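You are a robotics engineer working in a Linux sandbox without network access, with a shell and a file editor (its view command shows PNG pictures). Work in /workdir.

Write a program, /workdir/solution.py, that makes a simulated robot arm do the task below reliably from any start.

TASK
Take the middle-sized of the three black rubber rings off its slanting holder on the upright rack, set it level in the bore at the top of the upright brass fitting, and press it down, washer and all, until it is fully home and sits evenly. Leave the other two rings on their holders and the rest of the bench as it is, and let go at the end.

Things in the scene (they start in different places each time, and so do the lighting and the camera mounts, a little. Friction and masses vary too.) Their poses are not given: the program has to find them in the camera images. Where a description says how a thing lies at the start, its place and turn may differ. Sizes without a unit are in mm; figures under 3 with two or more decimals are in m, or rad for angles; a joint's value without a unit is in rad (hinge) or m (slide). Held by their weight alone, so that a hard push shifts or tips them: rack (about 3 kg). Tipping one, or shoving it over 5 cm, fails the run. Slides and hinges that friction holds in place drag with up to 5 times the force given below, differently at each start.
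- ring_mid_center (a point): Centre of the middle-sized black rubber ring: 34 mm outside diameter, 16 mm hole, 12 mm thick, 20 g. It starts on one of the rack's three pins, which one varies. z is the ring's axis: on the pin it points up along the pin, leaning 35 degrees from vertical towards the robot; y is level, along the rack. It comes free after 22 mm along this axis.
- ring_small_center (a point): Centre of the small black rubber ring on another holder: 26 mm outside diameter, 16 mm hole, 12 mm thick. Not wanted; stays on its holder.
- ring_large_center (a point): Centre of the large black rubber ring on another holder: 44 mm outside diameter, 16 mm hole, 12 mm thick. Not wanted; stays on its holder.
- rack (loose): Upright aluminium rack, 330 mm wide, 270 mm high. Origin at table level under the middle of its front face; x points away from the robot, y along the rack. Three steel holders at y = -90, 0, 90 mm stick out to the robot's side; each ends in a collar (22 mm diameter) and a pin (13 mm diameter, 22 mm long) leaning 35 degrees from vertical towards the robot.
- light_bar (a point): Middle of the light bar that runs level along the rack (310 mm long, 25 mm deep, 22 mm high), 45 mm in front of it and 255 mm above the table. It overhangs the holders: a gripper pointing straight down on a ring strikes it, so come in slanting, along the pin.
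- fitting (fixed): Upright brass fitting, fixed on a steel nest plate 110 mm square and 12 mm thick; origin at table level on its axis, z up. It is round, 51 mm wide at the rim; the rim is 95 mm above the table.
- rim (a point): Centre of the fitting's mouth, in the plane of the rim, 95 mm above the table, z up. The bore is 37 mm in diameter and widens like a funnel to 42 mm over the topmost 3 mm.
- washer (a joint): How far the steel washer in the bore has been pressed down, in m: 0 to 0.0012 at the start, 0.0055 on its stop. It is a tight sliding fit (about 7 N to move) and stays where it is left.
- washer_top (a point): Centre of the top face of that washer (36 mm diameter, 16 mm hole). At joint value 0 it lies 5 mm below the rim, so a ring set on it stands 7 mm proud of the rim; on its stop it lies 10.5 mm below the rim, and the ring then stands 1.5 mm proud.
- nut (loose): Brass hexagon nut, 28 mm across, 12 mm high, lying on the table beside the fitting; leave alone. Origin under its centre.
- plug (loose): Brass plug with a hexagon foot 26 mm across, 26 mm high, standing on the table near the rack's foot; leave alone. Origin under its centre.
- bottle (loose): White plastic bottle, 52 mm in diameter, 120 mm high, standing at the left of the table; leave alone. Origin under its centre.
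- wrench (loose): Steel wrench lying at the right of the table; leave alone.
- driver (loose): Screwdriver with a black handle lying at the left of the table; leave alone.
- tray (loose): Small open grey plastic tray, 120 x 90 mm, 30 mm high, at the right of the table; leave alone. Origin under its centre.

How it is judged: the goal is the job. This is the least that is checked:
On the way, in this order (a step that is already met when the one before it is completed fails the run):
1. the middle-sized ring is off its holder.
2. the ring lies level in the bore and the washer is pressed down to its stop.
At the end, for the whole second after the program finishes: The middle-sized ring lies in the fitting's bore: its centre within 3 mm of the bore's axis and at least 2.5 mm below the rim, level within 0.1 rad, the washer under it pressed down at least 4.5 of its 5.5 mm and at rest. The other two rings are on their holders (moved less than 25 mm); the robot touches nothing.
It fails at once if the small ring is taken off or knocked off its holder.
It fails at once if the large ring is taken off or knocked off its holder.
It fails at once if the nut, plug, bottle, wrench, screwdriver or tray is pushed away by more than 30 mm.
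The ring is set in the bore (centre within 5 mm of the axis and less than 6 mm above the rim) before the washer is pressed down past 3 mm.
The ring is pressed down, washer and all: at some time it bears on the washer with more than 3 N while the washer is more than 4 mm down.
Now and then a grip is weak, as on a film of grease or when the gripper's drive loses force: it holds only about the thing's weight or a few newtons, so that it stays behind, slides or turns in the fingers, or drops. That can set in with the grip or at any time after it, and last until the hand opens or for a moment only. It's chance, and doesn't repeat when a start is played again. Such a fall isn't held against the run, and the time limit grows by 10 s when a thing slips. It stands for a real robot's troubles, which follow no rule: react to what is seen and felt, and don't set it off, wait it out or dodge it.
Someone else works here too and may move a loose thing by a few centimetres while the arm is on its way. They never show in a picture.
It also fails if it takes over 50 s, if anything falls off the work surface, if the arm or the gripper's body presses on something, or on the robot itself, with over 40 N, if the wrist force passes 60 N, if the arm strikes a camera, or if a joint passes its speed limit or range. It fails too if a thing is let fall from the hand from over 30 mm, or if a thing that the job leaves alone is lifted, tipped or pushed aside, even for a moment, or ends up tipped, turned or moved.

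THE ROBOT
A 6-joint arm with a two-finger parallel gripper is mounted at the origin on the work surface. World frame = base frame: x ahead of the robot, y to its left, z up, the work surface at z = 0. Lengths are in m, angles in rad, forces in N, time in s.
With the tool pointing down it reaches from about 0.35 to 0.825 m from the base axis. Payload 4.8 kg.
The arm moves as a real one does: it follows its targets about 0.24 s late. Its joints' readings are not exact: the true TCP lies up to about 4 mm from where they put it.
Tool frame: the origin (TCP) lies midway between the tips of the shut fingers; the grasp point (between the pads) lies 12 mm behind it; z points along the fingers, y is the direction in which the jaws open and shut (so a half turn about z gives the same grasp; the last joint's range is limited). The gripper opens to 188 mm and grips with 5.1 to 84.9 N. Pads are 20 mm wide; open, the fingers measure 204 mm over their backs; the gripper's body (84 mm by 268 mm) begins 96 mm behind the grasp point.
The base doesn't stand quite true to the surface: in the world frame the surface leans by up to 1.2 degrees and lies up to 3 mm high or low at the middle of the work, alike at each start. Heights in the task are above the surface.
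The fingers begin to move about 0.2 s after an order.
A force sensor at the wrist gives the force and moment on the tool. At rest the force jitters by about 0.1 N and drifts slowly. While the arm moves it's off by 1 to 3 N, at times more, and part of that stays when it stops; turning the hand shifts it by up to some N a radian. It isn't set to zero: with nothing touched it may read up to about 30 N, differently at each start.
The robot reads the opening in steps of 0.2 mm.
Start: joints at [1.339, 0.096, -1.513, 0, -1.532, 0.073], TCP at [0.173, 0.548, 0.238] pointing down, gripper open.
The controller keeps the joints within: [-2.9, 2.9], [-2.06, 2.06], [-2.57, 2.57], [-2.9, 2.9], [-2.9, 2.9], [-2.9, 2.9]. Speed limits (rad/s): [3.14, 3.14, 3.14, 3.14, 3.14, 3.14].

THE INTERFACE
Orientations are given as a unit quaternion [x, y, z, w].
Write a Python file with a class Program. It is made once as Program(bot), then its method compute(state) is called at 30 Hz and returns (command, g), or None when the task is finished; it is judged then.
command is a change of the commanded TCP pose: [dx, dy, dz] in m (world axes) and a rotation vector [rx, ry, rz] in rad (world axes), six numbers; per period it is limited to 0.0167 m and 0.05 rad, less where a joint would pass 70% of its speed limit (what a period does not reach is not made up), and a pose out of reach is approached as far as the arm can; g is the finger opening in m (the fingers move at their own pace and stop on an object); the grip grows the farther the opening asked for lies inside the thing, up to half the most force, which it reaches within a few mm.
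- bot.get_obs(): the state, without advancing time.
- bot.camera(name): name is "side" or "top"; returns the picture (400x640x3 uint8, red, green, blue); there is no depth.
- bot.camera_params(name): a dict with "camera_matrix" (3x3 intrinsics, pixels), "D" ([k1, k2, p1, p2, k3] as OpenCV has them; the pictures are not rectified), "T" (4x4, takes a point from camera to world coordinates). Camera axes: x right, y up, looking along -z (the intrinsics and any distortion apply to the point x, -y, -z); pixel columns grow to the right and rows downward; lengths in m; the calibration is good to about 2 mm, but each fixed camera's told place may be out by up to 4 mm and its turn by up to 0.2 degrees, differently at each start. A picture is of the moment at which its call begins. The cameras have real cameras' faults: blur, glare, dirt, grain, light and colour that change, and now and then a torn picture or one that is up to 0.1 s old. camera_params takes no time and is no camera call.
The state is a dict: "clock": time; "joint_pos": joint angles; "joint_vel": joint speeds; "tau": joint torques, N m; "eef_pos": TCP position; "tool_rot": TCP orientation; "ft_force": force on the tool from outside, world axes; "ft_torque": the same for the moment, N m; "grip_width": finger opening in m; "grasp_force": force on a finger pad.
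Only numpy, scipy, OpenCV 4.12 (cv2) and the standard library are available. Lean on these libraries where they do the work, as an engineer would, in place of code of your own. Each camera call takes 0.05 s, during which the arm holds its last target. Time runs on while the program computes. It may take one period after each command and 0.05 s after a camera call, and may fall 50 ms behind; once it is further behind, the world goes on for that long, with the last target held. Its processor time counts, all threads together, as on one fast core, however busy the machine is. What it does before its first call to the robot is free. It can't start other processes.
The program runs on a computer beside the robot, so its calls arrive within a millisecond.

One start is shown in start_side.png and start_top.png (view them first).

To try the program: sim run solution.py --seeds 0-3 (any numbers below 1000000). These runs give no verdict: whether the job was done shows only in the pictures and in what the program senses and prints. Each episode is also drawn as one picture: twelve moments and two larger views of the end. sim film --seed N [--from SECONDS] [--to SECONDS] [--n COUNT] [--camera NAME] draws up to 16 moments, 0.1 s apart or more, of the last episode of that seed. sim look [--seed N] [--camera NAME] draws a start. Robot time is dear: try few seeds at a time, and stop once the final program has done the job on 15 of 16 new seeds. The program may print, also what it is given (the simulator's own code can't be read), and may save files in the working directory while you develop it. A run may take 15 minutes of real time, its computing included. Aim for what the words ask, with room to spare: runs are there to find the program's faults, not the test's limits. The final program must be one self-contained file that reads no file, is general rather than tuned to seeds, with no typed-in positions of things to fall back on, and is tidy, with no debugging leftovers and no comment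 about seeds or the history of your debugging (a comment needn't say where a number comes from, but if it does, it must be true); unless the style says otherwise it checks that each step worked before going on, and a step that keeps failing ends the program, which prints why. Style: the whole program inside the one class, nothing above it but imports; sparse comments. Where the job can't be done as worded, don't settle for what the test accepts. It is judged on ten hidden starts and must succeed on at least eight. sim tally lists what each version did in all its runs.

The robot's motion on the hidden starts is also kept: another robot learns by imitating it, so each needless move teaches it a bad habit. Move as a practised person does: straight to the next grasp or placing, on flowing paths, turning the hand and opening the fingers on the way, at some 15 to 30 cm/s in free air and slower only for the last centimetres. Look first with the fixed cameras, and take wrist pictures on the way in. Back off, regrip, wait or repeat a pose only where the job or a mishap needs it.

View /workdir/start_side.png

View /workdir/start_top.png

```bash
cd /workdir; ls -la; sim --help; sim run --help; sim film --help; sim look --help; nproc; python3 -c "import cv2,scipy,numpy;print(cv2.__version__,scipy.__version__,numpy.__version__)"
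```

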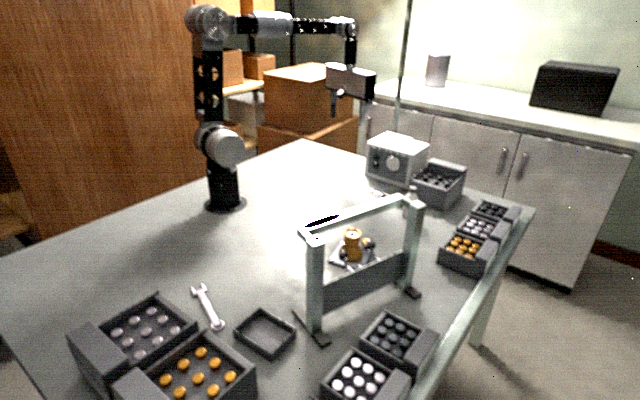

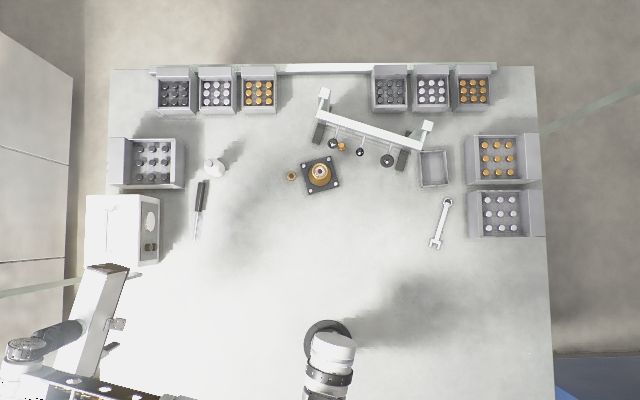

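```text
total 752
drwxr-xr-x  3 agent agent   4096 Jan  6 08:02 .
drwxr-xr-x 23 root  root    4096 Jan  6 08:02 ..
drwxr-xr-x  2 agent agent   4096 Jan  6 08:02 pics
-rw-r--r--  1 agent agent 463684 Jan  1  1970 start_side.png
-rw-r--r--  1 agent agent 289360 Jan  1  1970 start_top.png
usage: sim [-h] {run,look,film,tally} ...

positional arguments:
  {run,look,film,tally}

options:
  -h, --help            show this help message and exit
usage: sim run [-h] [--seeds SEEDS] [--film] program

positional arguments:
  program

options:
  -h, --help     show this help message and exit
  --seeds SEEDS
  --film
usage: sim film [-h] [--seed SEED] [--from START] [--to STOP] [--n N]
                [--camera CAMERA]

options:
  -h, --help       show this help message and exit
  --seed SEED
  --from START
  --to STOP
  --n N
  --camera CAMERA
usage: sim look [-h] [--seed SEED] [--camera CAMERA]

options:
  -h, --help       show this help message and exit
  --seed SEED
  --camera CAMERA
4
4.12.0 1.16.1 2.3.5
```

```bash
cd /workdir; mkdir -p data dev; cat > dev/grab.py <<'E'
import numpy as np, pickle, time
class Program:
    def __init__(s,bot):
        s.bot=bot
    def compute(s,st):
        b=s.bot
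        d={'st':st}
        for n in ('top','side'):
            d[n]=[b.camera(n) for i in range(4)]
            d[n+'_p']=b.camera_params(n)
        import glob
        k=len(glob.glob('/workdir/data/g*.pkl'))
        pickle.dump(d,open('/workdir/data/g%02d.pkl'%k,'wb'))
        print(k,st,d['top_p'],d['side_p'])
        return None
E
time sim run dev/grab.py --seeds 0-1; ls pics data; sim look --seed 2; sim tally
```

```text
seed 0: ran (1.7 s)
  peaks (forces smoothed over 0.04 s; joint_speed as a share of its limit): {'wrist_N': 0.03, 'joint_speed': 0.0}
  printed:
    0 {'clock': 0.0, 'joint_pos': array([ 1.33596814,  0.10131745, -1.51324827,  0.00462824, -1.52861311,
            0.07309194]), 'joint_vel': array([ 1.27180247e-03, -7.40117710e-04, -1.20726907e-03, -7.74361851e-04,
           -2.41777432e-03,  3.38314169e-05]), 'tau': array([ 1.93523300e-01, -2.30142835e+01,  2.56971659e+01, -1.21104081e+00,
           -2.97903257e-01,  2.83173285e-03]), 'eef_pos': array([0.17279183, 0.54955021, 0.23531597]), 'tool_rot': array([ 0.8072357 ,  0.59022415, -0.00210168, -0.00124788]), 'ft_force': array([  8.33280686,  16.18368972, -27.11839847]), 'ft_torque': array([ 0.41172657, -0.50790989, -0.17575929]), 'grasp_force': 0.0, 'grip_width': 0.18821200000000002} {'camera_matrix': array([[386.42222222,   0.        , 321.1       ],
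           [  0.        , 386.56111111, 199.57777778],
           [  0.        ,   0.        ,   1.        ]]), 'D': array([ 8.700e-03, -5.664e-02, -3.500e-04,  8.000e-05,  3.764e-02]), 'T': array([[-0.00589596,  0.99222871, -0.1242877 ,  0.34576032],
           [-0.99996107, -0.00666607, -0.00578121, -0.00446709],
           [-0.00656479,  0.12424877,  0.99222938,  1.29709801],
           [ 0.        ,  0.        ,  0.        ,  1.        ]])} {'camera_matrix': array([[382.3,   0. , 322.2],
           [  0. , 382.3, 206.3],
           [  0. ,   0. ,   1. ]]), 'D': array([0., 0., 0., 0., 0.]), 'T': array([[ 0.81772551, -0.28516518,  0.50000582,  1.05774108],
           [ 0.57511388,  0.36876705, -0.73024303, -0.82562608],
           [ 0.02385422,  0.88469864,  0.46555268,  0.69650764],
           [ 0.        ,  0.        ,  0.        ,  1.        ]])}
seed 1: ran (1.7 s)
  peaks (forces smoothed over 0.04 s; joint_speed as a share of its limit): {'wrist_N': 0.03, 'joint_speed': 0.0}
  printed:
    1 {'clock': 0.0, 'joint_pos': array([ 1.3359816 ,  0.10132979, -1.51326704,  0.00461484, -1.5286093 ,
            0.07312755]), 'joint_vel': array([-3.22139037e-04,  3.83499886e-04, -8.67308825e-04,  8.90154494e-05,
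            2.01766735e-03,  2.04501955e-03]), 'tau': array([ 1.94979948e-01, -2.30230918e+01,  2.57004905e+01, -1.21004326e+00,
           -2.90480504e-01,  6.40012143e-03]), 'eef_pos': array([0.17278783, 0.5495455 , 0.2352995 ]), 'tool_rot': array([ 0.80724209,  0.59021542, -0.00210777, -0.00123388]), 'ft_force': array([  2.45644322, -15.30857706,  -6.98961328]), 'ft_torque': array([-0.1684363 ,  0.05799968, -0.17444325]), 'grasp_force': 0.0, 'grip_width': 0.18821200000000002} {'camera_matrix': array([[386.42222222,   0.        , 321.1       ],
           [  0.        , 386.56111111, 199.57777778],
           [  0.        ,   0.        ,   1.        ]]), 'D': array([ 8.700e-03, -5.664e-02, -3.500e-04,  8.000e-05,  3.764e-02]), 'T': array([[-0.02005912,  0.99086877, -0.13332934,  0.33052679],
           [-0.99974102, -0.02131249, -0.00797994,  0.00515523],
           [-0.01074865,  0.13313474,  0.99103966,  1.3196948 ],
           [ 0.        ,  0.        ,  0.        ,  1.        ]])} {'camera_matrix': array([[382.3,   0. , 322.2],
           [  0. , 382.3, 206.3],
           [  0. ,   0. ,   1. ]]), 'D': array([0., 0., 0., 0., 0.]), 'T': array([[ 0.82760964, -0.25923644,  0.49785415,  1.05712544],
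           [ 0.56118321,  0.4005535 , -0.72431368, -0.81121216],
           [-0.01164872,  0.87883637,  0.47698107,  0.71080567],
           [ 0.        ,  0.        ,  0.        ,  1.        ]])}
2 run
data:
g00.pkl
g01.pkl

pics:
picture: /workdir/pics/look_1.png
version 1, dev/grab.py: 2 runs, on seeds 0-1; peak wrist force 0 N, highest fall 0 mm, largest shift of a thing to be left alone 0 mm
The program as it stands hasn't run.

real	0m16.683s
user	0m0.043s
sys	0m0.004s
```

```bash
cd /workdir; cat > dev/crop.py <<'E'
import pickle,cv2,numpy as np,sys
for k in sys.argv[1:]:
    d=pickle.load(open('data/g%02d.pkl'%int(k),'rb'))
    t=np.mean(d['top'],0).astype(np.uint8)[:,:,::-1]; s=np.mean(d['side'],0).astype(np.uint8)[:,:,::-1]
    a=cv2.resize(t[70:220,240:460],None,fx=6,fy=6,interpolation=cv2.INTER_CUBIC)
    b=cv2.resize(s[180:350,260:480],None,fx=6,fy=6,interpolation=cv2.INTER_CUBIC)
    cv2.imwrite('pics/c%s.png'%k,np.vstack([a,b]))
E
python3 dev/crop.py 0 1
```

View /workdir/pics/c0.png

View /workdir/pics/c1.png

View /workdir/pics/look_1.png

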